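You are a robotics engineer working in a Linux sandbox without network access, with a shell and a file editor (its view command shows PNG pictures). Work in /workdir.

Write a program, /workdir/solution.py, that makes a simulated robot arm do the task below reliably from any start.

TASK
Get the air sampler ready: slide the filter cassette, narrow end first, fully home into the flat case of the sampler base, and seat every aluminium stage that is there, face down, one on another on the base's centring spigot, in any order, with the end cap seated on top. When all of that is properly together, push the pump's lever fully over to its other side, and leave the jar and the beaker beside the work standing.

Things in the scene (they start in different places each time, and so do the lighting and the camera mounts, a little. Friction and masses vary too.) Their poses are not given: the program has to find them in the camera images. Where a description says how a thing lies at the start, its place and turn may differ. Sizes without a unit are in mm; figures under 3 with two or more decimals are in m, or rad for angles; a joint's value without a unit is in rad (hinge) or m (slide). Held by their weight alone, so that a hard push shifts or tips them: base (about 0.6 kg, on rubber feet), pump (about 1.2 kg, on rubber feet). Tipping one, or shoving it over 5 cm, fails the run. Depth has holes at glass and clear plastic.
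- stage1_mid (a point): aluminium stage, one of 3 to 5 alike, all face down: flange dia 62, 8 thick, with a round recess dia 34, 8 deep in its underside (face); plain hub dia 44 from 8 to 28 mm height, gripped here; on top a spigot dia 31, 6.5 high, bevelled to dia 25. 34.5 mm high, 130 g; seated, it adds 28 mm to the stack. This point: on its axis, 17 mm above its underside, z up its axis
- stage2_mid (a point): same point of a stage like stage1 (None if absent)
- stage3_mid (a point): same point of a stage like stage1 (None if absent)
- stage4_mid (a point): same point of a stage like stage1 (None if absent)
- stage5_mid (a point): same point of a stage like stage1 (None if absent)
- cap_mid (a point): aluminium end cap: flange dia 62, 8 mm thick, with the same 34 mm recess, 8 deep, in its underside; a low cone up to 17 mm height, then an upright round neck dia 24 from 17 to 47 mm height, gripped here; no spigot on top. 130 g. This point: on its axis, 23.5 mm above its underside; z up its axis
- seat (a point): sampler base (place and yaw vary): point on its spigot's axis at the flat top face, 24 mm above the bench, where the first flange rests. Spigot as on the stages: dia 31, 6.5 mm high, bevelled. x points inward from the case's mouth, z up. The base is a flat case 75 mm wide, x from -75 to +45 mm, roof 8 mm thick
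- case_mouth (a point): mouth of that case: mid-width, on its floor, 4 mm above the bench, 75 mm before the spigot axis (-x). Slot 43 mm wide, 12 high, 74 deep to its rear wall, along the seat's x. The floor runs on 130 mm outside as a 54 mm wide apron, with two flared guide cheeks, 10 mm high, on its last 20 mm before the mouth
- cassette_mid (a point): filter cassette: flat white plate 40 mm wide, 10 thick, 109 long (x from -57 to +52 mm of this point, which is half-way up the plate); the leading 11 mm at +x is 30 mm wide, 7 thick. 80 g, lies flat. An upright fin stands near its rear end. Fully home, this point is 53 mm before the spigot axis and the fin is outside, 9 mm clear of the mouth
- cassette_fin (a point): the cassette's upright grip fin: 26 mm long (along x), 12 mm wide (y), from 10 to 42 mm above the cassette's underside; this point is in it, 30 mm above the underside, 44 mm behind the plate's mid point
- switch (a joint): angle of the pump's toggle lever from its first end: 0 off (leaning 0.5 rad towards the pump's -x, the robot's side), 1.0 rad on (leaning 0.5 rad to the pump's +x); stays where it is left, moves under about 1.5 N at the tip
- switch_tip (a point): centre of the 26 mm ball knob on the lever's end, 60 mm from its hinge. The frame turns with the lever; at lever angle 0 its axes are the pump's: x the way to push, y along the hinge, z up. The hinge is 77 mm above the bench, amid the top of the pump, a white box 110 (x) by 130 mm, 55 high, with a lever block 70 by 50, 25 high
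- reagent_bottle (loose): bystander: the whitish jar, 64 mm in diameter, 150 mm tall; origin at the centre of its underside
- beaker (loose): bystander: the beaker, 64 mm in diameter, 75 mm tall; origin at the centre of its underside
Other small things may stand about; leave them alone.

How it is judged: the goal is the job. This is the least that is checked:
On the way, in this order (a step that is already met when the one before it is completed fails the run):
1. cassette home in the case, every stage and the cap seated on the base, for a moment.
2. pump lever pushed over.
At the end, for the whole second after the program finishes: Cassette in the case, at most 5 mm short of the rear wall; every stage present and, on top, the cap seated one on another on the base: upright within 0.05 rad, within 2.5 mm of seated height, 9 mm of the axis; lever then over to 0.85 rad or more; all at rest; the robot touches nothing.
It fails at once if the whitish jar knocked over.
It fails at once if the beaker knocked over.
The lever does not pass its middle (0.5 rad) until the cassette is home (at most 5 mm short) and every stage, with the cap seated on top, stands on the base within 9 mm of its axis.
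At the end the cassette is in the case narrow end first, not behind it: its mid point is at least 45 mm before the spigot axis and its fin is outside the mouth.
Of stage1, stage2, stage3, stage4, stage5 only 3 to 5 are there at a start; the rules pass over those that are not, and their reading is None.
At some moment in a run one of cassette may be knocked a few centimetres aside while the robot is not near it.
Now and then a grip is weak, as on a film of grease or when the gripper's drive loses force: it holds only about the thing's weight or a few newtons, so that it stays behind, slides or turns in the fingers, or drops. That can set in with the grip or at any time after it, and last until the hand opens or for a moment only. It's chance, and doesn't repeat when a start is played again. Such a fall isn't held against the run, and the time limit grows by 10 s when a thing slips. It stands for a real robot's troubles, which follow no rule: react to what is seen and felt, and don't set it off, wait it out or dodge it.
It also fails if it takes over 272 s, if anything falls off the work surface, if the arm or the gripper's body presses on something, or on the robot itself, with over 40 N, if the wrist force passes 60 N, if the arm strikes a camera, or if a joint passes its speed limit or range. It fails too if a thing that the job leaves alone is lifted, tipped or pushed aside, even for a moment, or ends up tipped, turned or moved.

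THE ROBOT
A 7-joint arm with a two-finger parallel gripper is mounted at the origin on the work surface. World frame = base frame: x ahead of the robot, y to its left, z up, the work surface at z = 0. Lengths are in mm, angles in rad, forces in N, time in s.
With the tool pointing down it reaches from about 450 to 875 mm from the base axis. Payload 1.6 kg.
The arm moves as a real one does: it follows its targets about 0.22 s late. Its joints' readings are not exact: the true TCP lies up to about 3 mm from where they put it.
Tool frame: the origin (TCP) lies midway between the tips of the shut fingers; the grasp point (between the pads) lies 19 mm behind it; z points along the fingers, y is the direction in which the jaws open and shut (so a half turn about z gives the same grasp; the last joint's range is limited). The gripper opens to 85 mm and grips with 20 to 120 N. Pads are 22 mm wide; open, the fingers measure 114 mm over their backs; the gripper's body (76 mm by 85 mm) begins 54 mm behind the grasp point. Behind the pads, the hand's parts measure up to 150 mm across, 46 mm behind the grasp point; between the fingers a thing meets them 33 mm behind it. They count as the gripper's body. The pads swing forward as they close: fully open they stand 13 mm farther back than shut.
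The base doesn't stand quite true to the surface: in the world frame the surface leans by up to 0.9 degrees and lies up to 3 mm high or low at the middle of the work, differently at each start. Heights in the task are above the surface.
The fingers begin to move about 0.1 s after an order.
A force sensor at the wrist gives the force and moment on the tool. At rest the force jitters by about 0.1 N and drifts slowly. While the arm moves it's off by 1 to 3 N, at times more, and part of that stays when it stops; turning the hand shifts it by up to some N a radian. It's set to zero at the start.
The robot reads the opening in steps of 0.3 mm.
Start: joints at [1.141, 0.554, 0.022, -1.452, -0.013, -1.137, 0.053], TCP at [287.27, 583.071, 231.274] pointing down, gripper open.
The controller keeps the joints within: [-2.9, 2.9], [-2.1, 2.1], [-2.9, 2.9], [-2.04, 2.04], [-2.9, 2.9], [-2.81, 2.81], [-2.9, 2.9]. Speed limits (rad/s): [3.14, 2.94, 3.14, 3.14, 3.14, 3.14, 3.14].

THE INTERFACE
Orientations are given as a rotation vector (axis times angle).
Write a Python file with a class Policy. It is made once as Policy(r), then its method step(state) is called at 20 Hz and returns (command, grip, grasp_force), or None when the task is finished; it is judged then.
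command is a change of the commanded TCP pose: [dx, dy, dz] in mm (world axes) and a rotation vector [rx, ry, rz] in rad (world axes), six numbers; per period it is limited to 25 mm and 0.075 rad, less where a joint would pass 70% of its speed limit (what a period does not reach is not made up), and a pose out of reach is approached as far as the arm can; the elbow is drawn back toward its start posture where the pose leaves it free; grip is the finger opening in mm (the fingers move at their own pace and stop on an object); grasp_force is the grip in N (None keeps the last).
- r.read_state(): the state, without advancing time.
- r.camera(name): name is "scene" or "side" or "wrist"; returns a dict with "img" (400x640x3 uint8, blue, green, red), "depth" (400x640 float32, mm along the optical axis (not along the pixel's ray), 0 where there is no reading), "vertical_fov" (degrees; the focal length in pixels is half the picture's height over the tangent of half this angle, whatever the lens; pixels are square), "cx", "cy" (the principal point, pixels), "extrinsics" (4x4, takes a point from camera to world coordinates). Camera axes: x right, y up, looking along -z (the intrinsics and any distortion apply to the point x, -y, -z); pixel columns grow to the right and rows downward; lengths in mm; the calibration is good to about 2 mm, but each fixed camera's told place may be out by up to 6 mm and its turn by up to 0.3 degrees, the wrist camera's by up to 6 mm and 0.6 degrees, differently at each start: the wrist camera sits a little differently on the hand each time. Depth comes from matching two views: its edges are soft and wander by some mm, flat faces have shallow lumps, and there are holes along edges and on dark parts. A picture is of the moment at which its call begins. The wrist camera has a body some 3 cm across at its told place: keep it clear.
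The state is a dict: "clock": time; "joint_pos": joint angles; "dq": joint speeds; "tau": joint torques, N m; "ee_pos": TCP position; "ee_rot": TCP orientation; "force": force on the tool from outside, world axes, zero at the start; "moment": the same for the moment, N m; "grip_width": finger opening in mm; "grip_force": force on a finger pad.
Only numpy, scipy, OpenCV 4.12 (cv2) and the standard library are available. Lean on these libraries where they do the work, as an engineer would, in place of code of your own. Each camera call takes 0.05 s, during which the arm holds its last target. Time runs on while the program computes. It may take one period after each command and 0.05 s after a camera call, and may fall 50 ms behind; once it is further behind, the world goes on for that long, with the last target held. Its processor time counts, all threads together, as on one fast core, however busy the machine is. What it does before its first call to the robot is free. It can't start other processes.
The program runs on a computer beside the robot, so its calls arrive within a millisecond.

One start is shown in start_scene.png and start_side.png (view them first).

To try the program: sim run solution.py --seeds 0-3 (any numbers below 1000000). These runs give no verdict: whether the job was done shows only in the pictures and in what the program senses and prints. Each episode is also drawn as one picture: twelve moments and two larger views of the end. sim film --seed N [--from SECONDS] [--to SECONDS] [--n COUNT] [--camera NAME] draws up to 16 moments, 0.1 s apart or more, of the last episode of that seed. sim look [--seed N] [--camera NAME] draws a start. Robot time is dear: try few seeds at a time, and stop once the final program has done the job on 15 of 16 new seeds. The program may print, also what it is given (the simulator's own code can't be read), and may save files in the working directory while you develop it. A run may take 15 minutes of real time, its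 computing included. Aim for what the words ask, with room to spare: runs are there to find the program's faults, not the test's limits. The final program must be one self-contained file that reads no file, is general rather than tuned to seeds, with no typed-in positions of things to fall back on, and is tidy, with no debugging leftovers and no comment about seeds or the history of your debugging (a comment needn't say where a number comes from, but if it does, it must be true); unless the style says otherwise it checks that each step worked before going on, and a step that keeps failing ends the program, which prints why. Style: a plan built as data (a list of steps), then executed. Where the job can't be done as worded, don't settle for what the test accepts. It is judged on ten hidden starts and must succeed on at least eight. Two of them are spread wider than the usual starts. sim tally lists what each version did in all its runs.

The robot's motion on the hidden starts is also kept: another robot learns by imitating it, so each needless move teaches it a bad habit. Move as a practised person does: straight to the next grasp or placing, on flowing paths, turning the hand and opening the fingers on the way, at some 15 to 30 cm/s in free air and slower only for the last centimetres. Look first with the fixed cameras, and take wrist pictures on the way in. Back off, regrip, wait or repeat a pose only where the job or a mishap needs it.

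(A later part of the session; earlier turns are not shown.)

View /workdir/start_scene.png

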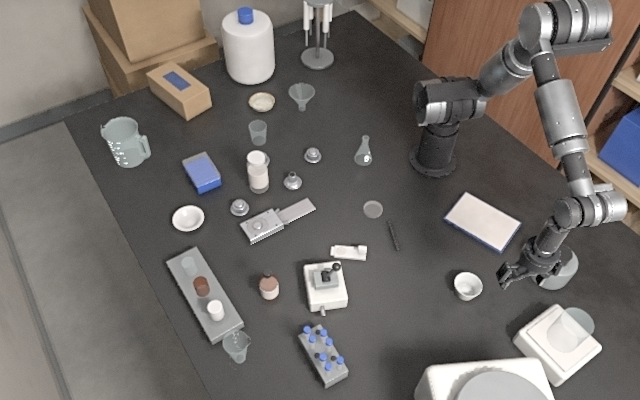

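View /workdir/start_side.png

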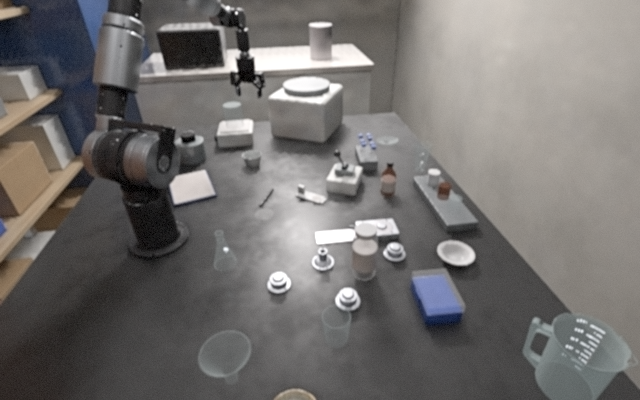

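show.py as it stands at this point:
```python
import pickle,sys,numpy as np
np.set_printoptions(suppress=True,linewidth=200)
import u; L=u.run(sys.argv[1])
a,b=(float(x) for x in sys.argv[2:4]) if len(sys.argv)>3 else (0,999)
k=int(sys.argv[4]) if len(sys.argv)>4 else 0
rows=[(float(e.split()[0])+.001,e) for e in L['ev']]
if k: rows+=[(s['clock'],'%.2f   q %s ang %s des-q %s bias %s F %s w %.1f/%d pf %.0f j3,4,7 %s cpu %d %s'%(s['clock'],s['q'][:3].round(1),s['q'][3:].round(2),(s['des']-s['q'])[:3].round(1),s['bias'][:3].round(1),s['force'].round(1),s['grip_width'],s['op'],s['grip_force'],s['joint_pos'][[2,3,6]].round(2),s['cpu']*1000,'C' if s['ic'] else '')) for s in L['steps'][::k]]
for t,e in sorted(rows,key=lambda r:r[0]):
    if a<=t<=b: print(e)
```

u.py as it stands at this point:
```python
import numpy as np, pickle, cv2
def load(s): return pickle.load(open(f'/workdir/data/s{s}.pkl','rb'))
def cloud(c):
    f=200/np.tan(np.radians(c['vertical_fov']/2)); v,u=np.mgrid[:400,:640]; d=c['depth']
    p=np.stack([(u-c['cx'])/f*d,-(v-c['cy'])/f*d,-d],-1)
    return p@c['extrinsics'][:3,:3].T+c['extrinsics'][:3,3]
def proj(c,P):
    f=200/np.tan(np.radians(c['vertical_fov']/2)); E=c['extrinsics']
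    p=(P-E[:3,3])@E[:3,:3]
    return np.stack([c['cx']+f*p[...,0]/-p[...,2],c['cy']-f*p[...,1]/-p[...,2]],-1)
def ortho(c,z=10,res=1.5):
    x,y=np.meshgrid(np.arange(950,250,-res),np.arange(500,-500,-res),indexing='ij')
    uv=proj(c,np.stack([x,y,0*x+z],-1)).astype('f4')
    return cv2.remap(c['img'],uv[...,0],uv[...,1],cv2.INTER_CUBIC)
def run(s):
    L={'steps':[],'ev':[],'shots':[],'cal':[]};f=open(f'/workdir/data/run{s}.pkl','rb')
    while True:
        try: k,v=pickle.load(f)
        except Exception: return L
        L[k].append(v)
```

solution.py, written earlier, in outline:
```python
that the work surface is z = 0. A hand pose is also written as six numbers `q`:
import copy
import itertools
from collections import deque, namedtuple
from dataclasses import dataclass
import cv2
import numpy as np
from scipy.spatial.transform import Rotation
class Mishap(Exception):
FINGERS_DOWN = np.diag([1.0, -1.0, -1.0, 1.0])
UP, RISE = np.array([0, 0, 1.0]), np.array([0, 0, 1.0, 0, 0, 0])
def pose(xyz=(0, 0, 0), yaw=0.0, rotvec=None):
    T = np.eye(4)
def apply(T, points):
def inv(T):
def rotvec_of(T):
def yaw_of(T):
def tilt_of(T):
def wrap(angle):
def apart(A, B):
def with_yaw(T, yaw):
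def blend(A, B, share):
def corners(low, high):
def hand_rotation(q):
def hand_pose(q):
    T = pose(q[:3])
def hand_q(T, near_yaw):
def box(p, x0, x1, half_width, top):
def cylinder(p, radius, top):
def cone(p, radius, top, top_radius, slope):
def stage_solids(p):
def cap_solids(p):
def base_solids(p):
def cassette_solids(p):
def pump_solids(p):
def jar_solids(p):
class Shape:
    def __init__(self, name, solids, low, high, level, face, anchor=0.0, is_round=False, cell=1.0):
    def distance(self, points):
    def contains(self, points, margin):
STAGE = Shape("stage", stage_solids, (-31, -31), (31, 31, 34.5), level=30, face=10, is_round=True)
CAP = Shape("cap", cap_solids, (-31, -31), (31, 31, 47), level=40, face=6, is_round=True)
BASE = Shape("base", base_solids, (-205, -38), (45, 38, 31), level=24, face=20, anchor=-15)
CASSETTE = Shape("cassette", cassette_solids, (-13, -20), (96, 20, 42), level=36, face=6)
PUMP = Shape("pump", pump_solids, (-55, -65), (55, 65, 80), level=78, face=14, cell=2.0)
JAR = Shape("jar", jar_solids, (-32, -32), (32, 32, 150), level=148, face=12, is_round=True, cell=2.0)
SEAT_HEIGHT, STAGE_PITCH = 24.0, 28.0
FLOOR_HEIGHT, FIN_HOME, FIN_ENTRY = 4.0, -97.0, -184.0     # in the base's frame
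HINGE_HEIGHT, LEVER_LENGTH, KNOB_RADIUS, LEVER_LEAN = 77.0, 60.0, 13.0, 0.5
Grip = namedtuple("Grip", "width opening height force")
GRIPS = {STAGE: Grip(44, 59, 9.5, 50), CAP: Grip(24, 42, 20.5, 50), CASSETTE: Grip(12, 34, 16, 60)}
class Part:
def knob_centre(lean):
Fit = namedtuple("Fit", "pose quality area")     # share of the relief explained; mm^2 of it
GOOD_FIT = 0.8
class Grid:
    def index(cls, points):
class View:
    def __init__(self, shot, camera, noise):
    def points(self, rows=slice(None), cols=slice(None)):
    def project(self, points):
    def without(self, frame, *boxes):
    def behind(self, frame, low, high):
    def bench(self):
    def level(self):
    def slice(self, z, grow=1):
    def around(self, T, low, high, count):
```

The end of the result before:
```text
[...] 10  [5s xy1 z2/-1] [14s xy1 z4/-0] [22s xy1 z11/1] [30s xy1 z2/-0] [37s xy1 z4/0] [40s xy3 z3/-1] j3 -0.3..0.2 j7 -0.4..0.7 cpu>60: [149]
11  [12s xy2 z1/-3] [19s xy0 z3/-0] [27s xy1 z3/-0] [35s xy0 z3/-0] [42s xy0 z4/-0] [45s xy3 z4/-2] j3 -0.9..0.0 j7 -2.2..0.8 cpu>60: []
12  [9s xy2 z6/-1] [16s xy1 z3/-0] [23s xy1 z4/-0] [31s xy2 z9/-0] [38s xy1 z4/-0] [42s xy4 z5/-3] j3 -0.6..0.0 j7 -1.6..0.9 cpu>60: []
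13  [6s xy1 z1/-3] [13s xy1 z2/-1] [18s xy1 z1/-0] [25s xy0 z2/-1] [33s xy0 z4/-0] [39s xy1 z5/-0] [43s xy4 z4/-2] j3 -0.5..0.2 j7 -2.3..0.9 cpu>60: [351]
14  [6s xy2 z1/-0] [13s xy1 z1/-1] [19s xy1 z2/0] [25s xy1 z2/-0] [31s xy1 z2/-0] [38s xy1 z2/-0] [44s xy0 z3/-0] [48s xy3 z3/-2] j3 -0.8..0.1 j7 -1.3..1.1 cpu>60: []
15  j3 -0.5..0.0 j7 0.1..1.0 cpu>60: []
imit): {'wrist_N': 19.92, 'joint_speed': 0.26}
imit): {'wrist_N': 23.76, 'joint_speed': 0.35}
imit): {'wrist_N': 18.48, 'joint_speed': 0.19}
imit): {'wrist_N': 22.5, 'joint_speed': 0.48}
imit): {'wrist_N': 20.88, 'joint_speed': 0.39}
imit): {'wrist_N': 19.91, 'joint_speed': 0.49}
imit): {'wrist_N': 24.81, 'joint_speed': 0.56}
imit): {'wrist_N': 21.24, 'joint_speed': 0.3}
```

```bash
cd /workdir; python3 show.py 15 3 9 2 | cut -c1-150; python3 show.py 11 3.9 8.5 2| cut -c1-150; for s in 8 9 10 11 12 13 14; do echo $s; python3 show.py $s 0 14| grep "base\|sl14.*" | grep -v stage | cut -c1-130; done
cat > shots.py <<'E'
import u,sys,numpy as np,cv2
L=u.run(sys.argv[1]);a,b=float(sys.argv[2]),float(sys.argv[3]);ims=[]
for t,n,c in L['shots']:
    if a<=t<=b: im=cv2.imdecode(c['img'],1);cv2.putText(im,'%.2f'%t,(5,25),0,.8,(0,255,255),2);ims.append(im)
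ims=ims[:12]
while len(ims)%3: ims.append(ims[0]*0)
cv2.imwrite('a.png',np.vstack([np.hstack(ims[i:i+3]) for i in range(0,len(ims),3)]))
E
python3 shots.py 15 1 9
```

View /workdir/a.png

```text
3.00   q [425.1 166.4  58.1] ang [-1.05 -0.   -0.  ] des-q [  0.8  -4.  -16.7] bias [0.1 1.8 1.5] F [ 0.5 -4.5  0.7] w 33.9/34 pf 0 j3,4,7 [-0.46 -2. 
3.10   q [426.4 163.6  54.1] ang [-1.05  0.    0.  ] des-q [ -0.5  -1.1 -23.9] bias [0.5 1.5 1.6] F [ 0.8 -5.   0.9] w 33.9/34 pf 0 j3,4,7 [-0.46 -2. 
3.20   q [426.5 162.7  46.1] ang [-1.05  0.   -0.  ] des-q [ -0.6  -0.2 -24.2] bias [0.5 1.5 1.6] F [ 0.1 -4.4  0.5] w 33.9/34 pf 0 j3,4,7 [-0.45 -2. 
3.30   q [425.9 162.2  35.9] ang [-1.05  0.   -0.  ] des-q [ -0.    0.3 -18.3] bias [0.5 1.4 1.4] F [ 0.6 -4.5 -0.4] w 33.9/34 pf 0 j3,4,7 [-0.43 -2.0
3.40   q [425.4 161.7  26.7] ang [-1.05  0.01 -0.01] des-q [  0.5   0.8 -10. ] bias [0.3 1.1 1.1] F [ 0.1 -4.5  0. ] w 33.9/34 pf 0 j3,4,7 [-0.42 -2.0
3.50   q [425.2 161.4  20.7] ang [-1.05  0.01 -0.01] des-q [ 0.7  1.1 -4. ] bias [0.1 0.8 0.9] F [ 0.3 -4.4 -0.9] w 33.9/34 pf 0 j3,4,7 [-0.42 -2.01  
3.60   q [425.6 161.5  18.2] ang [-1.05  0.01 -0.01] des-q [ 0.3  0.9 -1.5] bias [0.1 0.6 0.9] F [-0.3 -4.  -0.2] w 33.9/0 pf 0 j3,4,7 [-0.41 -2.01  0
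3.70   q [426.  162.   17.5] ang [-1.05  0.01 -0.  ] des-q [-0.1  0.5 -0.8] bias [0.1 0.5 1. ] F [-0.2 -4.3  0.1] w 28.1/0 pf 0 j3,4,7 [-0.41 -2.01  0
3.80   q [426.1 162.3  17.3] ang [-1.05  0.01 -0.  ] des-q [-0.3  0.2 -0.6] bias [0.2 0.6 1.1] F [ 0.  -4.3 -0.1] w 13.2/0 pf 0 j3,4,7 [-0.41 -2.01  0
3.90   q [426.3 162.4  17.4] ang [-1.05  0.01 -0.  ] des-q [-0.4  0.  -0.6] bias [0.4 0.6 1.3] F [-1.4 -4.  21.8] w 10.9/0 pf 62 j3,4,7 [-0.41 -2.01  
4.00   q [426.3 162.4  17.4] ang [-1.05  0.01 -0.  ] des-q [-0.4  0.1  3.3] bias [0.5 0.5 1.5] F [-1.3 -4.  21.2] w 10.9/0 pf 62 j3,4,7 [-0.41 -2.01  
4.10   q [426.3 162.4  17.4] ang [-1.05  0.01 -0.  ] des-q [-0.4  0.1 13.4] bias [0.6 0.5 1.6] F [-0.7 -4.1 17.1] w 10.9/0 pf 62 j3,4,7 [-0.41 -2.01  
4.20   q [425.1 162.4  18.5] ang [-1.05  0.01 -0.01] des-q [ 2.7  0.3 24.3] bias [0.3 0.5 1.2] F [-0.5 -4.1 -2.1] w 10.9/0 pf 59 j3,4,7 [-0.41 -2.01  
4.30   q [424.2 161.5  24.8] ang [-1.05  0.01 -0.01] des-q [11.1  2.2 24.8] bias [0.1 0.4 1. ] F [-0.6 -4.9 -1.1] w 10.9/0 pf 59 j3,4,7 [-0.42 -2.01  
4.35 fit cassette sl4 A q0.97 a4988 at [426.2 161.6  13. ] yaw -1.050 tilt [0.008 0.003] d [ 1.6  0.  -0.1]
4.45   q [429.8 162.7  40. ] ang [-1.02  0.01 -0.  ] des-q [20.   2.9 10.7] bias [0.2 0.3 0.9] F [ 0.7 -4.6 -0.9] w 10.9/0 pf 59 j3,4,7 [-0.44 -2.    
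4.55   q [435.2 164.1  46.5] ang [-0.97  0.   -0.  ] des-q [32.   3.8  4.2] bias [0.5 0.5 0.9] F [ 0.3 -4.4 -0.9] w 10.9/0 pf 59 j3,4,7 [-0.44 -1.98  
4.65   q [444.7 165.6  49.5] ang [-0.89  0.   -0.  ] des-q [39.8  4.6  1.2] bias [0.6 0.6 0.9] F [ 0.8 -4.2 -1.5] w 10.9/0 pf 59 j3,4,7 [-0.42 -1.96  
4.75   q [458.5 168.1  51.2] ang [-0.77  0.   -0.  ] des-q [43.   4.4 -0.5] bias [0.6 0.7 1. ] F [ 2.2 -3.2 -1.4] w 10.9/0 pf 59 j3,4,7 [-0.39 -1.94  
4.85   q [474.4 170.1  51.9] ang [-0.64  0.    0.  ] des-q [40.8  4.1 -1.2] bias [0.6 0.8 1.2] F [ 2.7 -4.2 -2.3] w 10.9/0 pf 59 j3,4,7 [-0.36 -1.9   
4.95   q [490.5 172.1  51.9] ang [-0.51  0.    0.  ] des-q [32.9  3.2 -1.2] bias [0.6 0.9 1.3] F [ 3.3 -4.5 -1.7] w 10.9/0 pf 59 j3,4,7 [-0.32 -1.87  
5.05   q [504.8 173.7  51.7] ang [-0.4 -0.   0. ] des-q [20.9  2.  -1. ] bias [0.3 1.1 1.5] F [ 2.2 -3.4 -0.5] w 10.9/0 pf 59 j3,4,7 [-0.29 -1.85  0.4
5.10 fit cassette sl4 A q0.97 a4916 at [511.3 174.8  34.8] yaw -0.339 tilt [-0.007  0.002] d [-0.3 -0.2 -0.1]
5.10 fit base sl14  q0.81 a711 at [705.4 137.4  -1.3] yaw -0.154 tilt [ 0.011 -0.   ] d [ 0.4  2.5 -1.3]
5.20   q [518.9 175.   51.5] ang [-0.29 -0.    0.  ] des-q [ 6.8  0.7 -0.8] bias [0.  1.1 1.8] F [ 2.3 -2.6 -1.2] w 10.9/0 pf 59 j3,4,7 [-0.25 -1.82  
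5.30   q [522.9 175.1  51.4] ang [-0.25 -0.    0.  ] des-q [ 2.8  0.6 -0.6] bias [-0.1  1.   1.9] F [ 2.  -2.8 -0.8] w 10.9/0 pf 59 j3,4,7 [-0.24 -1.8
5.40   q [524.6 175.2  50.9] ang [-0.23 -0.    0.  ] des-q [1.2 0.5 0.2] bias [-0.1  0.9  1.9] F [ 1.8 -2.9 -0.5] w 10.9/0 pf 59 j3,4,7 [-0.23 -1.81  
5.50   q [525.3 175.3  50.3] ang [-0.22  0.    0.  ] des-q [0.5 0.3 6.7] bias [-0.1  0.8  1.7] F [ 1.4 -2.7 -0.9] w 10.9/0 pf 59 j3,4,7 [-0.23 -1.81  
5.60   q [525.2 175.2  50.1] ang [-0.22  0.   -0.  ] des-q [ 0.5  0.5 16. ] bias [-0.2  0.7  1.4] F [ 1.4 -3.  -1.8] w 10.9/0 pf 59 j3,4,7 [-0.22 -1.8
5.70   q [524.9 175.   53.1] ang [-0.22  0.   -0.  ] des-q [ 0.4  0.6 17.4] bias [-0.4  0.5  1. ] F [ 1.4 -2.9 -1.5] w 10.9/0 pf 59 j3,4,7 [-0.22 -1.8
5.80   q [525.6 175.2  60.2] ang [-0.22  0.   -0.  ] des-q [-4.3 -0.2 10.5] bias [-0.4  0.4  0.6] F [ 1.4 -2.7 -0.8] w 10.9/0 pf 59 j3,4,7 [-0.22 -1.8
5.90   q [526.3 175.7  66.7] ang [-0.23 -0.    0.  ] des-q [-15.5  -2.    4.1] bias [-0.1  0.5  0.7] F [ 1.4 -2.6 -1.2] w 10.9/0 pf 59 j3,4,7 [-0.22 -
6.00   q [524.3 175.2  69.9] ang [-0.25 -0.    0.  ] des-q [-28.1  -3.5   0.9] bias [0.5 0.6 0.9] F [ 1.3 -1.7 -1.2] w 10.9/0 pf 59 j3,4,7 [-0.22 -1.8
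6.10   q [515.7 173.7  70.5] ang [-0.32  0.    0.  ] des-q [-34.6  -4.    0.2] bias [0.5 0.5 1. ] F [ 1.3 -2.6 -1.6] w 10.9/0 pf 59 j3,4,7 [-0.24 -1.8
6.20   q [503.9 172.1  70.7] ang [-0.41  0.   -0.  ] des-q [-37.9  -4.4   0.1] bias [0.5 0.5 1. ] F [ 1.3 -3.   0.2] w 10.9/0 pf 59 j3,4,7 [-0.26 -1.8
6.30   q [490.1 170.5  70.8] ang [-0.52  0.   -0.  ] des-q [-39.3  -4.8  -0.6] bias [0.5 0.4 1. ] F [ 1.2 -3.9  0.1] w 10.9/0 pf 59 j3,4,7 [-0.3  -1.8
6.40   q [475.5 168.8  70.8] ang [-0.64  0.   -0.  ] des-q [-38.5  -4.9  -6.4] bias [0.5 0.4 1. ] F [ 1.9 -5.5 -1.1] w 10.9/0 pf 59 j3,4,7 [-0.33 -1.9
6.50   q [460.8 167.1  70.1] ang [-0.76  0.01 -0.  ] des-q [-32.3  -4.3 -14.5] bias [0.6 0.4 1. ] F [ 1.6 -4.7 -1.7] w 10.9/0 pf 59 j3,4,7 [-0.36 -1.9
6.60   q [447.3 165.8  66.9] ang [-0.87  0.01 -0.  ] des-q [-21.3  -3.3 -15.9] bias [0.7 0.5 1. ] F [ 0.2 -4.1 -0.5] w 10.9/0 pf 59 j3,4,7 [-0.39 -1.9
6.70   q [436.9 164.7  61.4] ang [-0.95  0.01 -0.  ] des-q [-11.   -2.2 -12.6] bias [1.2 0.8 1.5] F [ 0.7 -4.9  0. ] w 10.9/0 pf 59 j3,4,7 [-0.41 -1.9
6.80   q [430.7 163.7  55.9] ang [-1.    0.01 -0.  ] des-q [ -4.8  -1.3 -10.3] bias [1.5 1.  1.8] F [-0.4 -4.2 -1.8] w 10.9/0 pf 59 j3,4,7 [-0.43 -1.9
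6.90   q [427.8 163.   51.4] ang [-1.03  0.01 -0.  ] des-q [-1.9 -0.6 -9.3] bias [1.5 1.1 1.8] F [-0.  -4.2 -0.3] w 10.9/0 pf 59 j3,4,7 [-0.43 -2.    
7.00   q [426.3 162.5  47.3] ang [-1.04  0.01 -0.  ] des-q [-0.4  0.  -8.8] bias [1.4 1.  1.6] F [-0.5 -4.2 -0.6] w 10.9/0 pf 59 j3,4,7 [-0.43 -2.    
7.10   q [425.6 161.9  43.7] ang [-1.05  0.   -0.  ] des-q [ 0.3  0.6 -8.7] bias [1.2 0.8 1.5] F [ 0.6 -4.3 -0.7] w 10.9/0 pf 59 j3,4,7 [-0.43 -2.01  
7.20   q [425.2 162.   40.3] ang [-1.05  0.   -0.  ] des-q [ 0.7  0.5 -8.7] bias [1.  0.6 1.4] F [ 0.7 -4.7 -1.1] w 10.9/0 pf 59 j3,4,7 [-0.43 -2.01  
7.30   q [425.  162.4  36.7] ang [-1.05  0.   -0.  ] des-q [ 0.9  0.1 -8.7] bias [0.8 0.7 1.3] F [-0.1 -4.6 -0.6] w 10.9/0 pf 59 j3,4,7 [-0.42 -2.01  
7.40   q [425.1 162.5  33.2] ang [-1.05  0.01 -0.  ] des-q [ 0.8 -0.  -8.7] bias [0.6 0.7 1.1] F [ 0.5 -4.6 -1. ] w 10.9/0 pf 59 j3,4,7 [-0.42 -2.01  
7.50   q [425.3 162.4  29.8] ang [-1.05  0.01 -0.  ] des-q [ 0.6  0.1 -8.7] bias [0.5 0.7 1.1] F [ 0.3 -4.3 -1. ] w 10.9/0 pf 59 j3,4,7 [-0.41 -2.01  
7.60   q [425.5 162.2  26.3] ang [-1.05  0.01 -0.  ] des-q [ 0.4  0.2 -8.1] bias [0.4 0.6 1. ] F [ 0.4 -4.5 -0.8] w 10.9/0 pf 59 j3,4,7 [-0.41 -2.01  
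7.70   q [425.6 162.2  23. ] ang [-1.05  0.01 -0.  ] des-q [ 0.3  0.2 -6.1] bias [0.4 0.5 0.9] F [ 0.2 -4.2 -1. ] w 10.9/0 pf 59 j3,4,7 [-0.41 -2.01  
7.80   q [425.6 162.2  20.1] ang [-1.05  0.01 -0.  ] des-q [ 0.3  0.2 -3.4] bias [0.3 0.5 0.9] F [ 0.2 -4.5 -0.8] w 10.9/0 pf 59 j3,4,7 [-0.4  -2.01  
7.90   q [425.6 162.3  18.1] ang [-1.05  0.01 -0.01] des-q [ 0.3  0.2 -1.5] bias [0.3 0.5 0.9] F [ 0.4 -4.8 -0.8] w 10.9/0 pf 59 j3,4,7 [-0.4  -2.01  
8.00   q [425.6 162.3  17.4] ang [-1.05  0.01 -0.01] des-q [0. 0. 0.] bias [0.2 0.4 0.9] F [-3.4 -3.7 14.9] w 10.9/34 pf 61 j3,4,7 [-0.4  -2.01  0.94]
8.10   q [425.6 162.2  17.4] ang [-1.05  0.01 -0.  ] des-q [-0.  0.  0.] bias [0.1 0.4 1.1] F [-3.7 -4.4 15.6] w 10.9/34 pf 61 j3,4,7 [-0.4  -2.01  0.
8.20   q [426.  162.4  17.2] ang [-1.05  0.01 -0.  ] des-q [-0.4 -0.2  0.2] bias [0.3 0.4 1.1] F [ 0.4 -4.2  0.3] w 24.3/34 pf 0 j3,4,7 [-0.4  -2.01  
8.30   q [426.1 162.4  17.2] ang [-1.05  0.01 -0.  ] des-q [-0.4 -0.1  1.4] bias [0.4 0.4 1.1] F [ 0.2 -4.4  0.1] w 33.9/34 pf 0 j3,4,7 [-0.4  -2.01  
8.40   q [426.  162.4  17.2] ang [-1.05  0.01 -0.  ] des-q [-0.4 -0.1  8.3] bias [0.5 0.5 1. ] F [ 0.2 -4.5  0.3] w 33.9/34 pf 0 j3,4,7 [-0.4  -2.01  
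8.50   q [425.1 162.4  17.5] ang [-1.05  0.01 -0.01] des-q [ 0.6 -0.1 20.5] bias [0.3 0.5 0.8] F [ 0.5 -4.3 -0.1] w 33.9/34 pf 0 j3,4,7 [-0.4  -2.01  
8.60   q [423.8 161.3  21.8] ang [-1.05  0.01 -0.01] des-q [ 1.8  0.9 28.4] bias [-0.1  0.4  0.5] F [-0.3 -4.  -0.9] w 33.9/34 pf 0 j3,4,7 [-0.41 -2.0
8.70   q [424.7 161.2  31.6] ang [-1.05  0.01 -0.01] des-q [ 1.   1.  25.1] bias [-0.2  0.2  0.5] F [ 0.3 -4.4 -0.6] w 33.9/34 pf 0 j3,4,7 [-0.42 -2.0
8.80   q [426.  162.1  43.3] ang [-1.05  0.01 -0.  ] des-q [-0.3  0.2 14.4] bias [-0.   0.1  0.6] F [ 0.2 -5.1 -0.8] w 33.9/34 pf 0 j3,4,7 [-0.44 -2. 
8.90   q [426.5 162.8  51.8] ang [-1.05  0.01 -0.  ] des-q [-0.9 -0.5  5.9] bias [0.3 0.4 0.8] F [ 0.  -4.5  1. ] w 33.9/34 pf 0 j3,4,7 [-0.45 -2.    
9.00   q [426.2 163.   55.6] ang [-1.05  0.01 -0.  ] des-q [-0.6 -0.8  2.2] bias [0.4 0.6 0.8] F [ 0.4 -4.3  0.3] w 33.9/34 pf 0 j3,4,7 [-0.46 -2.    
3.94   q [427.8  69.   20.1] ang [1.65 0.   0.  ] des-q [ 0.9  1.  -3.9] bias [-0.3  0.6  0.9] F [ 1.3  0.3 -0.1] w 33.9/0 pf 0 j3,4,7 [-0.55 -2.04 -2
4.04   q [428.2  69.1  17.6] ang [ 1.65  0.   -0.  ] des-q [ 0.5  0.9 -1.4] bias [-0.4  0.4  0.8] F [ 1.3  0.3 -0. ] w 33.9/0 pf 0 j3,4,7 [-0.55 -2.04
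4.14   q [428.8  69.5  17.1] ang [ 1.65  0.   -0.  ] des-q [-0.1  0.5 -0.8] bias [-0.3  0.4  0.9] F [ 0.8 -0.1 -0.4] w 20.7/0 pf 0 j3,4,7 [-0.55 -2.04
4.24   q [429.4  69.9  17.1] ang [ 1.65 -0.   -0.  ] des-q [-0.7  0.1 -0.9] bias [-0.   0.4  1.1] F [-2.9 -0.9 19.7] w 10.9/0 pf 62 j3,4,7 [-0.55 -2.0
4.34   q [429.4  69.9  17.2] ang [ 1.65 -0.   -0.  ] des-q [-0.7  0.2  0.4] bias [0.1 0.4 1.4] F [-2.5 -1.4 19.2] w 10.9/0 pf 61 j3,4,7 [-0.55 -2.04 -
4.44   q [429.6  70.   17. ] ang [ 1.65 -0.   -0.  ] des-q [-0.9 -0.   7.7] bias [0.3 0.4 1.5] F [ 0.7 -0.9  5.8] w 10.9/0 pf 60 j3,4,7 [-0.55 -2.04 -
4.54   q [429.3  70.3  17.1] ang [ 1.65 -0.   -0.  ] des-q [-0.6 -0.3  7.5] bias [0.5 0.4 1.4] F [ 1.2  0.5 -0.3] w 11.9/34 pf 2 j3,4,7 [-0.55 -2.04 -
4.64   q [428.7  69.9  19.6] ang [ 1.65 -0.   -0.  ] des-q [0.  0.1 5.1] bias [0.4 0.4 0.9] F [0.7 0.2 0.4] w 18.0/34 pf 0 j3,4,7 [-0.55 -2.04 -2.11] 
4.74   q [428.9  69.7  22.2] ang [ 1.65  0.   -0.  ] des-q [-0.2  0.3  2.6] bias [0.4 0.3 0.6] F [ 0.9  0.6 -0.1] w 32.6/34 pf 0 j3,4,7 [-0.56 -2.03 -
4.84   q [428.8  70.   23.7] ang [ 1.65  0.   -0.  ] des-q [-0.1 -0.   5.1] bias [0.4 0.3 0.6] F [1.2 0.1 0. ] w 33.9/34 pf 0 j3,4,7 [-0.56 -2.03 -2.1
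4.94   q [428.6  70.2  24.7] ang [ 1.65  0.   -0.  ] des-q [ 0.2 -0.2 14.2] bias [0.4 0.4 0.6] F [ 1.6 -0.1 -0.2] w 33.9/34 pf 0 j3,4,7 [-0.56 -2.03 -
5.04   q [428.2  70.1  27.8] ang [ 1.65  0.   -0.  ] des-q [ 0.5 -0.1 22.5] bias [0.2 0.4 0.8] F [ 0.7 -0.5 -0.1] w 33.9/34 pf 0 j3,4,7 [-0.57 -2.03 -
5.14   q [428.3  69.9  35. ] ang [ 1.65  0.   -0.  ] des-q [ 0.4  0.1 21.4] bias [0.1 0.4 1. ] F [0.7 0.7 0.2] w 33.9/34 pf 0 j3,4,7 [-0.58 -2.03 -2.0
5.24   q [429.   70.   44.4] ang [ 1.65  0.   -0.  ] des-q [-0.3  0.  12.9] bias [0.2 0.4 1. ] F [ 1.4 -0.2  0.5] w 33.9/34 pf 0 j3,4,7 [-0.6  -2.03 -
5.34   q [429.5  70.4  51.7] ang [ 1.65 -0.   -0.01] des-q [-0.8 -0.4  5.5] bias [0.5 0.5 1. ] F [1.1 0.5 0.6] w 33.9/34 pf 0 j3,4,7 [-0.61 -2.02 -2.0
5.44 fit cassette sl14  q0.95 a5356 at [4.289e+02 7.090e+01 2.000e-01] yaw 1.653 tilt [-0.003  0.   ] d [ 0.1  0.9 -0.1]
5.44 fit cassette sl14  q0.95 a5326 at [4.292e+02 7.080e+01 2.000e-01] yaw 1.657 tilt [-0.003  0.   ] d [ 0.3 -0.   0. ]
5.44   q [429.2  70.6  55.1] ang [ 1.65 -0.   -0.  ] des-q [-0.4 -0.1  2. ] bias [0.6 0.6 1. ] F [1.  0.4 0.3] w 33.9/34 pf 0 j3,4,7 [-0.62 -2.02 -2.0
5.64   q [428.4  70.   56.4] ang [ 1.65  0.   -0.  ] des-q [ 0.7  0.8 -1.9] bias [0.5 0.6 0.8] F [ 0.8  0.1 -0.1] w 33.9/34 pf 0 j3,4,7 [-0.62 -2.02 -
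5.74   q [428.4  70.   56.5] ang [ 1.65  0.   -0.  ] des-q [  0.7   0.8 -10. ] bias [0.4 0.5 0.7] F [ 1.  -0.2  0.1] w 33.9/34 pf 0 j3,4,7 [-0.62 -2.0
5.84   q [429.   70.2  55.8] ang [ 1.66  0.   -0.  ] des-q [  0.1   0.7 -20.6] bias [0.4 0.4 0.9] F [ 1.  -0.3  0.7] w 33.9/34 pf 0 j3,4,7 [-0.62 -2.0
5.94   q [430.4  71.6  50.6] ang [ 1.66  0.   -0.01] des-q [ -1.2  -0.7 -26.2] bias [0.6 0.5 1.1] F [1.7 0.1 0.8] w 33.9/34 pf 0 j3,4,7 [-0.62 -2.02 -
6.04   q [430.2  71.9  41.1] ang [ 1.66 -0.   -0.  ] des-q [ -1.   -1.1 -23.4] bias [0.7 0.6 1.1] F [ 0.6 -0.8 -0.4] w 33.9/34 pf 0 j3,4,7 [-0.61 -2.0
6.14   q [429.2  71.3  30.6] ang [ 1.66  0.   -0.  ] des-q [ -0.   -0.5 -14.4] bias [0.7 0.8 1. ] F [ 1.6 -0.4 -0.1] w 33.9/34 pf 0 j3,4,7 [-0.6  -2.0
6.24   q [428.5  70.6  22.5] ang [1.66 0.   0.  ] des-q [ 0.7  0.2 -6.3] bias [0.5 0.7 0.9] F [ 1.5 -0.3 -0.3] w 33.9/34 pf 0 j3,4,7 [-0.59 -2.03 -2.1
6.34   q [428.4  70.2  18.5] ang [1.66 0.   0.  ] des-q [ 0.7  0.6 -2.3] bias [0.3 0.5 0.8] F [ 1.3 -0.5 -0.5] w 33.9/0 pf 0 j3,4,7 [-0.59 -2.03 -2.15
6.44   q [428.9  70.4  17.3] ang [ 1.66  0.   -0.  ] des-q [ 0.2  0.4 -1.1] bias [0.2 0.4 0.9] F [ 1. -0. -0.] w 28.1/0 pf 0 j3,4,7 [-0.58 -2.03 -2.15
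6.54   q [429.3  70.8  17.1] ang [ 1.66  0.   -0.  ] des-q [-0.1  0.1 -0.9] bias [0.3 0.4 1.1] F [1.1 0.2 0. ] w 13.2/0 pf 0 j3,4,7 [-0.58 -2.03 -2.16
6.64   q [429.4  70.8  17.1] ang [ 1.66  0.   -0.  ] des-q [-0.2  0.  -0.8] bias [0.4 0.4 1.3] F [ 0.3  0.6 20.7] w 10.9/0 pf 62 j3,4,7 [-0.58 -2.03 -
6.74   q [429.4  70.8  17.1] ang [ 1.66 -0.   -0.  ] des-q [-0.3  0.1  3. ] bias [0.5 0.4 1.5] F [-0.1 -0.4 21.6] w 10.9/0 pf 62 j3,4,7 [-0.58 -2.03 -
6.84   q [429.4  70.8  17.1] ang [ 1.66 -0.   -0.  ] des-q [-0.3  0.1 13.2] bias [0.6 0.4 1.7] F [ 0.1  1.8 17.3] w 10.9/0 pf 61 j3,4,7 [-0.58 -2.03 -
6.94   q [428.5  70.9  18.2] ang [ 1.65 -0.   -0.  ] des-q [ 1.4  0.3 24.2] bias [0.4 0.4 1.4] F [ 2.1  0.  -1.1] w 10.9/0 pf 59 j3,4,7 [-0.59 -2.03 -
7.04   q [427.5  70.3  24.5] ang [1.65 0.   0.  ] des-q [ 2.4  0.9 17.9] bias [-0.   0.3  1. ] F [ 1.1  0.2 -1.4] w 10.6/34 pf 64 j3,4,7 [-0.6  -2.03 
7.14   q [429.3  70.4  33.8] ang [ 1.65  0.   -0.  ] des-q [0.6 0.8 8.6] bias [-0.1  0.1  0.6] F [1.2 0.2 1. ] w 16.7/34 pf 0 j3,4,7 [-0.62 -2.02 -2.1
7.24   q [430.4  71.3  39.3] ang [ 1.65  0.   -0.01] des-q [-0.5 -0.1  3.3] bias [0.3 0.2 0.6] F [1.3 0.3 0.5] w 31.4/34 pf 0 j3,4,7 [-0.63 -2.02 -2.1
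7.34   q [430.2  71.8  41.3] ang [ 1.64  0.   -0.  ] des-q [-0.3 -0.6  6.1] bias [0.3 0.4 0.7] F [ 1.   0.3 -0.3] w 33.9/34 pf 0 j3,4,7 [-0.64 -2.02 -
7.44   q [429.7  71.7  42.3] ang [ 1.64  0.   -0.  ] des-q [ 0.2 -0.5 12.6] bias [0.2 0.5 0.7] F [ 0.8  0.  -0.2] w 33.9/34 pf 0 j3,4,7 [-0.64 -2.01 -
7.54   q [429.4  71.2  45.6] ang [ 1.64  0.   -0.  ] des-q [ 0.5 -0.  11.6] bias [0.1 0.5 0.7] F [ 0.6 -0.1 -0.5] w 33.9/34 pf 0 j3,4,7 [-0.65 -2.01 -
7.64   q [429.9  71.   51. ] ang [ 1.64  0.   -0.  ] des-q [0.  0.2 6.2] bias [0.1 0.4 0.7] F [1.1 0.2 0.4] w 33.9/34 pf 0 j3,4,7 [-0.66 -2.01 -2.09] 
7.74   q [430.4  71.2  55. ] ang [ 1.64  0.   -0.  ] des-q [-0.5 -0.   2.2] bias [0.3 0.4 0.7] F [1.4 0.2 0.6] w 33.9/34 pf 0 j3,4,7 [-0.66 -2.01 -2.0
7.79 fit cassette sl14  q0.94 a5304 at [4.283e+02 6.840e+01 2.000e-01] yaw 1.619 tilt [-0.002 -0.   ] d [-0.9 -2.4  0. ]
7.89   q [430.1  71.5  56.7] ang [ 1.64  0.   -0.  ] des-q [-1.5 -2.5  0.5] bias [0.3 0.5 0.8] F [ 1.   0.  -0.2] w 33.9/34 pf 0 j3,4,7 [-0.67 -2.01 -
7.94 fit cassette sl14  q0.94 a5368 at [4.274e+02 6.830e+01 2.000e-01] yaw 1.599 tilt [-0.002  0.001] d [-1.  -0.1  0. ]
8.04   q [429.8  70.5  57.3] ang [ 1.64  0.   -0.  ] des-q [-1.9 -2.2 -1.1] bias [0.4 0.5 0.8] F [ 1.  -0.1 -0.3] w 33.9/34 pf 0 j3,4,7 [-0.67 -2.01 -
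8.14   q [430.1  69.7  57.9] ang [ 1.63  0.   -0.  ] des-q [-2.7 -1.4 -7.3] bias [0.7 0.5 1.1] F [ 1.7  0.2 -0.1] w 33.9/34 pf 0 j3,4,7 [-0.67 -2.01 -
8.24   q [429.2  69.2  57. ] ang [ 1.62 -0.   -0.  ] des-q [ -1.9  -0.9 -16.8] bias [1.  0.6 1.2] F [ 1.  -0.5  0.4] w 33.9/34 pf 0 j3,4,7 [-0.67 -2.0
8.34   q [428.  69.  53.] ang [ 1.61  0.   -0.  ] des-q [ -0.7  -0.7 -24.2] bias [0.9 0.8 1.2] F [ 1.  -0.4  0.6] w 33.9/34 pf 0 j3,4,7 [-0.67 -2.01 -
8.44   q [427.5  68.8  44.9] ang [ 1.6  0.  -0. ] des-q [ -0.1  -0.5 -25. ] bias [0.9 0.8 1.2] F [ 0.5 -0.3  0.1] w 33.9/34 pf 0 j3,4,7 [-0.67 -2.02 -
8
1.69 fit cassette sl14  q0.94 a6210 at [466.7 271.   -0.5] yaw 0.379 tilt [ 0.003 -0.002] d [-3.1  6.2 -0.5]
4.49 fit base sl14  q0.96 a11861 at [626.3  33.3  -1. ] yaw 0.128 tilt [0.001 0.002] d [-4.1  6.4 -1. ]
4.94 fit base sl4  q0.96 a4578 at [625.8  31.9  -0.8] yaw 0.124 tilt [ 0.005 -0.019] d [-0.5 -1.3  0.2]
6.79 fit base sl4  q0.73 a5579 at [625.9  31.4  -1.2] yaw 0.116 tilt [ 0.002 -0.004] d [-0.3 -1.4 -0.3]
8.04 fit base sl4  q0.96 a8469 at [627.4  31.9  -1.1] yaw 0.115 tilt [ 0.003 -0.004] d [ 1.4 -0.1 -0.1]
9
2.05 fit cassette sl14  q0.93 a6471 at [415.7 266.1   2. ] yaw -0.073 tilt [-0.005  0.006] d [ 6.9 -2.   2. ]
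4.55 fit base sl14  q0.96 a9897 at [602.9  84.    4.7] yaw 0.121 tilt [-0.007  0.012] d [ 1.4 -2.9  4.7]
4.95 fit base sl4  q0.97 a4239 at [602.8  83.    4.9] yaw 0.117 tilt [-0.003 -0.015] d [-0.1 -1.   0.2]
6.80 fit base sl4  q0.72 a5271 at [601.7  84.    4.5] yaw 0.122 tilt [-0.009  0.004] d [-1.2  0.4 -0.2]
8.10 fit base sl4  q0.96 a8219 at [604.5  83.3   4.1] yaw 0.112 tilt [-0.005  0.002] d [ 2.3 -0.6 -0.5]
10
1.82 fit cassette sl14  q0.93 a5971 at [402.8 274.6   1.4] yaw -0.151 tilt [0.002 0.009] d [-0.2 -6.2  1.4]
4.47 fit base sl14  q0.94 a3546 at [656.4 133.    1.6] yaw -0.116 tilt [0.001 0.007] d [-3.6 -5.8  1.6]
6.38 fit base sl4  q0.74 a5901 at [655.7 130.5   1.4] yaw -0.144 tilt [0.001 0.006] d [-0.7 -2.5 -0.2]
7.62 fit base sl4  q0.96 a8649 at [658.2 130.7   1.4] yaw -0.143 tilt [0.002 0.004] d [ 2.4 -0.1 -0. ]
11
3.14 fit cassette sl14  q0.94 a5263 at [4.287e+02 7.000e+01 2.000e-01] yaw 1.650 tilt [-0.003 -0.   ] d [0.9 7.7 0.2]
5.44 fit cassette sl14  q0.95 a5356 at [4.289e+02 7.090e+01 2.000e-01] yaw 1.653 tilt [-0.003  0.   ] d [ 0.1  0.9 -0.1]
5.44 fit cassette sl14  q0.95 a5326 at [4.292e+02 7.080e+01 2.000e-01] yaw 1.657 tilt [-0.003  0.   ] d [ 0.3 -0.   0. ]
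7.79 fit cassette sl14  q0.94 a5304 at [4.283e+02 6.840e+01 2.000e-01] yaw 1.619 tilt [-0.002 -0.   ] d [-0.9 -2.4  0. ]
7.94 fit cassette sl14  q0.94 a5368 at [4.274e+02 6.830e+01 2.000e-01] yaw 1.599 tilt [-0.002  0.001] d [-1.  -0.1  0. ]
9.99 fit base sl14  q0.95 a14564 at [703.5  78.5   1.5] yaw -0.189 tilt [-0.005  0.   ] d [2.  1.3 1.5]
11.09 fit base sl4  q0.88 a1201 at [7.022e+02 7.970e+01 2.000e-01] yaw -0.182 tilt [0.    0.006] d [-1.3  1.1 -1.2]
12.99 fit base sl4  q0.76 a6008 at [ 7.012e+02  7.780e+01 -1.000e-01] yaw -0.200 tilt [0.001 0.005] d [-2.3 -0.8 -1.5]
12
2.32 fit cassette sl14  q0.95 a5089 at [4.135e+02 2.480e+02 3.000e-01] yaw 2.013 tilt [0.003 0.   ] d [ 4.4 -5.3  0.3]
4.62 fit cassette sl14  q0.94 a5370 at [4.128e+02 2.481e+02 3.000e-01] yaw 2.013 tilt [ 0.004 -0.002] d [-0.6  0.1  0. ]
4.62 fit cassette sl14  q0.95 a5448 at [4.13e+02 2.48e+02 3.00e-01] yaw 2.025 tilt [ 0.004 -0.002] d [ 0.1 -0.2  0. ]
7.47 fit base sl14  q0.96 a13540 at [7.042e+02 8.730e+01 2.000e-01] yaw -0.128 tilt [0.    0.001] d [ 0.5 -3.1  0.2]
8.07 fit base sl4  q0.94 a2216 at [702.7  88.1   0. ] yaw -0.119 tilt [ 0.001 -0.001] d [-1.5  0.8 -0.2]
9.97 fit base sl4  q0.72 a5591 at [702.9  88.7  -0. ] yaw -0.116 tilt [ 0.001 -0.001] d [-1.2  1.4 -0.2]
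11.17 fit base sl4  q0.96 a8386 at [ 7.049e+02  8.760e+01 -1.000e-01] yaw -0.129 tilt [ 0.003 -0.002] d [ 1.6 -0.6 -0.1]
13
2.42 fit cassette sl14  q0.95 a6552 at [419.5 226.9   0.6] yaw -0.238 tilt [-0.006 -0.   ] d [5.2 0.6 0.6]
4.82 fit base sl14  q0.96 a8668 at [598.8  45.    2.6] yaw -0.088 tilt [-0.008  0.004] d [2.5 1.8 2.6]
5.17 fit base sl4  q0.97 a3685 at [598.1  45.8   2.7] yaw -0.078 tilt [-0.008 -0.014] d [-0.7  0.7  0.1]
7.02 fit base sl4  q0.73 a4926 at [596.9  45.3   2.1] yaw -0.085 tilt [-0.008 -0.001] d [-1.7 -0.  -0.6]
8.37 fit base sl4  q0.96 a7812 at [599.9  44.5   1.7] yaw -0.091 tilt [-0.005 -0.002] d [ 2.5 -0.8 -0.5]
14
2.72 fit cassette sl14  q0.97 a4527 at [448.9 228.6   1. ] yaw -0.995 tilt [0.002 0.007] d [ 0.  -5.6  1. ]
5.37 fit base sl14  q0.95 a8662 at [644.9 -56.2   1.9] yaw 0.153 tilt [0.    0.005] d [-3.7 -3.5  1.9]
5.77 fit base sl4  q0.96 a4079 at [645.  -55.7   2.3] yaw 0.161 tilt [ 0.002 -0.015] d [0.  0.5 0.5]
7.62 fit base sl4  q0.73 a5738 at [644.9 -58.5   1.8] yaw 0.132 tilt [-0.001  0.   ] d [-0.  -2.5 -0.3]
8.77 fit base sl4  q0.96 a8499 at [646.9 -57.3   1.6] yaw 0.140 tilt [ 0.002 -0.   ] d [ 1.9  0.5 -0.3]
```

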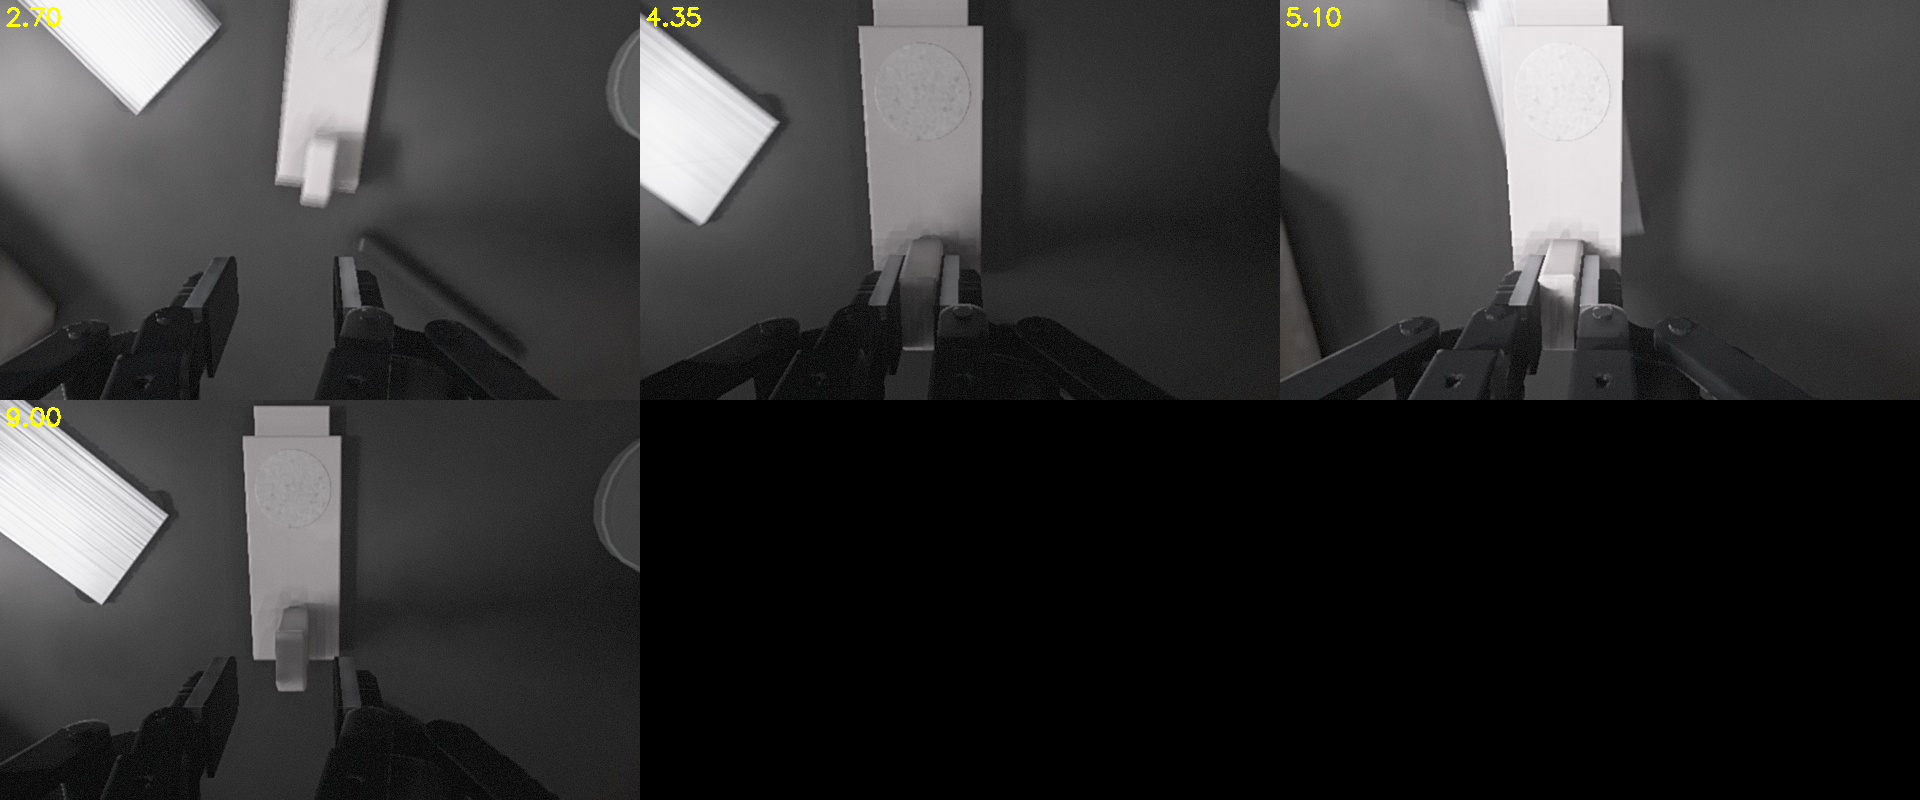

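```bash
cd /workdir; cat > t10.py <<'E'
import u,re,time,sys
from solution import *
rng=np.random.default_rng(0)
SH=dict(cassette=CASSETTE,base=BASE,stage=STAGE,cap=CAP,pump=PUMP)
cases=[]
for s in (9,10,11,13,14):
    L=u.run(s);lev,mount,told=L['cal'][0];seen=set()
    for e in L['ev']:
        m=re.match(r'(\S+) fit (\w+) sl14 +q(\S+) a(\d+) at \[(.*?)\] yaw (\S+)',e)
        if not m or m[2] in seen: continue
        seen.add(m[2]);c=[c for t,n,c in L['shots'] if abs(t-float(m[1]))<.011][0];c=dict(c,depth=c['depth'].astype('f4')/20)
        tool=lev@c['extrinsics']@inv(told);v=View(c,tool@mount,.6)
        if m[2]=='base': 
            T=tool@FINGERS_DOWN@pose((0,0,-16));v=v.behind(T,CASSETTE.low,(96,20,10))
        cases.append((s,SH[m[2]],v,pose(np.array(m[5].split(),float),float(m[6])),m[4]))
for s,sh,v,T,a in sorted(cases,key=lambda c:c[1].name):
    B=v.bench();T=with_yaw(pose(T[:3,3],rotvec=rotvec_of(B)),yaw_of(T))
    for i in range(4): T=v.fit(sh,T,4,count=6000).pose
    E=[];t=time.process_time()
    for i in range(16):
        f=v.fit(sh,T@pose(rng.uniform(-1,1,3)*(9,9,2),rng.uniform(-1,1)*(0 if sh.is_round else .12 if sh is CASSETTE else .05)),14)
        d=inv(T)@f.pose;E.append([d[0,3],d[1,3],yaw_of(d)*100])
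    print(s,sh.name,a,'rms',np.sqrt(np.mean(np.square(E),0)).round(2),'max',np.abs(E).max(0).round(2),'ms %.0f'%((time.process_time()-t)/16*1000))
E
OMP_NUM_THREADS=1 python3 t10.py
```

```text
9 base 9897 rms [0.33 0.3  0.22] max [0.62 0.59 0.39] ms 8
10 base 3546 rms [3.18 1.65 1.56] max [12.66  2.9   2.84] ms 4
11 base 14564 rms [0.11 0.95 0.66] max [0.13 1.23 0.85] ms 8
13 base 8668 rms [0.09 0.49 0.34] max [0.15 1.21 0.81] ms 9
14 base 8662 rms [0.43 1.13 0.76] max [0.79 1.68 1.2 ] ms 5
9 cap 4112 rms [0.05 0.07 0.  ] max [0.07 0.11 0.  ] ms 6
10 cap 4101 rms [0.04 0.04 0.  ] max [0.08 0.08 0.  ] ms 6
11 cap 2780 rms [0.05 0.11 0.  ] max [0.1  0.18 0.  ] ms 4
13 cap 2977 rms [0.07 0.04 0.  ] max [0.12 0.06 0.  ] ms 5
14 cap 3370 rms [0.04 0.04 0.  ] max [0.06 0.05 0.  ] ms 7
9 cassette 6471 rms [0.2  0.03 0.2 ] max [0.29 0.03 0.25] ms 6
10 cassette 5971 rms [0.16 0.02 0.11] max [0.22 0.03 0.16] ms 6
11 cassette 5263 rms [0.07 0.48 0.37] max [0.1  0.84 0.72] ms 6
13 cassette 6552 rms [0.12 0.07 0.1 ] max [0.18 0.09 0.16] ms 7
14 cassette 4527 rms [0.05 0.05 0.14] max [0.08 0.09 0.26] ms 6
9 pump 19187 rms [0.87 0.01 0.11] max [1.19 0.01 0.15] ms 5
10 pump 20255 rms [0.15 0.02 0.08] max [0.25 0.03 0.09] ms 7
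11 pump 22574 rms [0.05 0.04 0.1 ] max [0.06 0.06 0.14] ms 6
13 pump 17717 rms [0.01 0.05 0.1 ] max [0.01 0.05 0.11] ms 5
14 pump 18886 rms [0.14 0.05 0.08] max [0.25 0.06 0.25] ms 5
9 stage 2989 rms [0.05 0.05 0.  ] max [0.08 0.09 0.  ] ms 5
10 stage 4827 rms [0.01 0.02 0.  ] max [0.01 0.03 0.  ] ms 7
11 stage 4035 rms [0.04 0.02 0.  ] max [0.05 0.06 0.  ] ms 8
13 stage 4214 rms [0.03 0.07 0.  ] max [0.06 0.12 0.  ] ms 8
14 stage 3036 rms [0.03 0.08 0.  ] max [0.05 0.17 0.  ] ms 5
```

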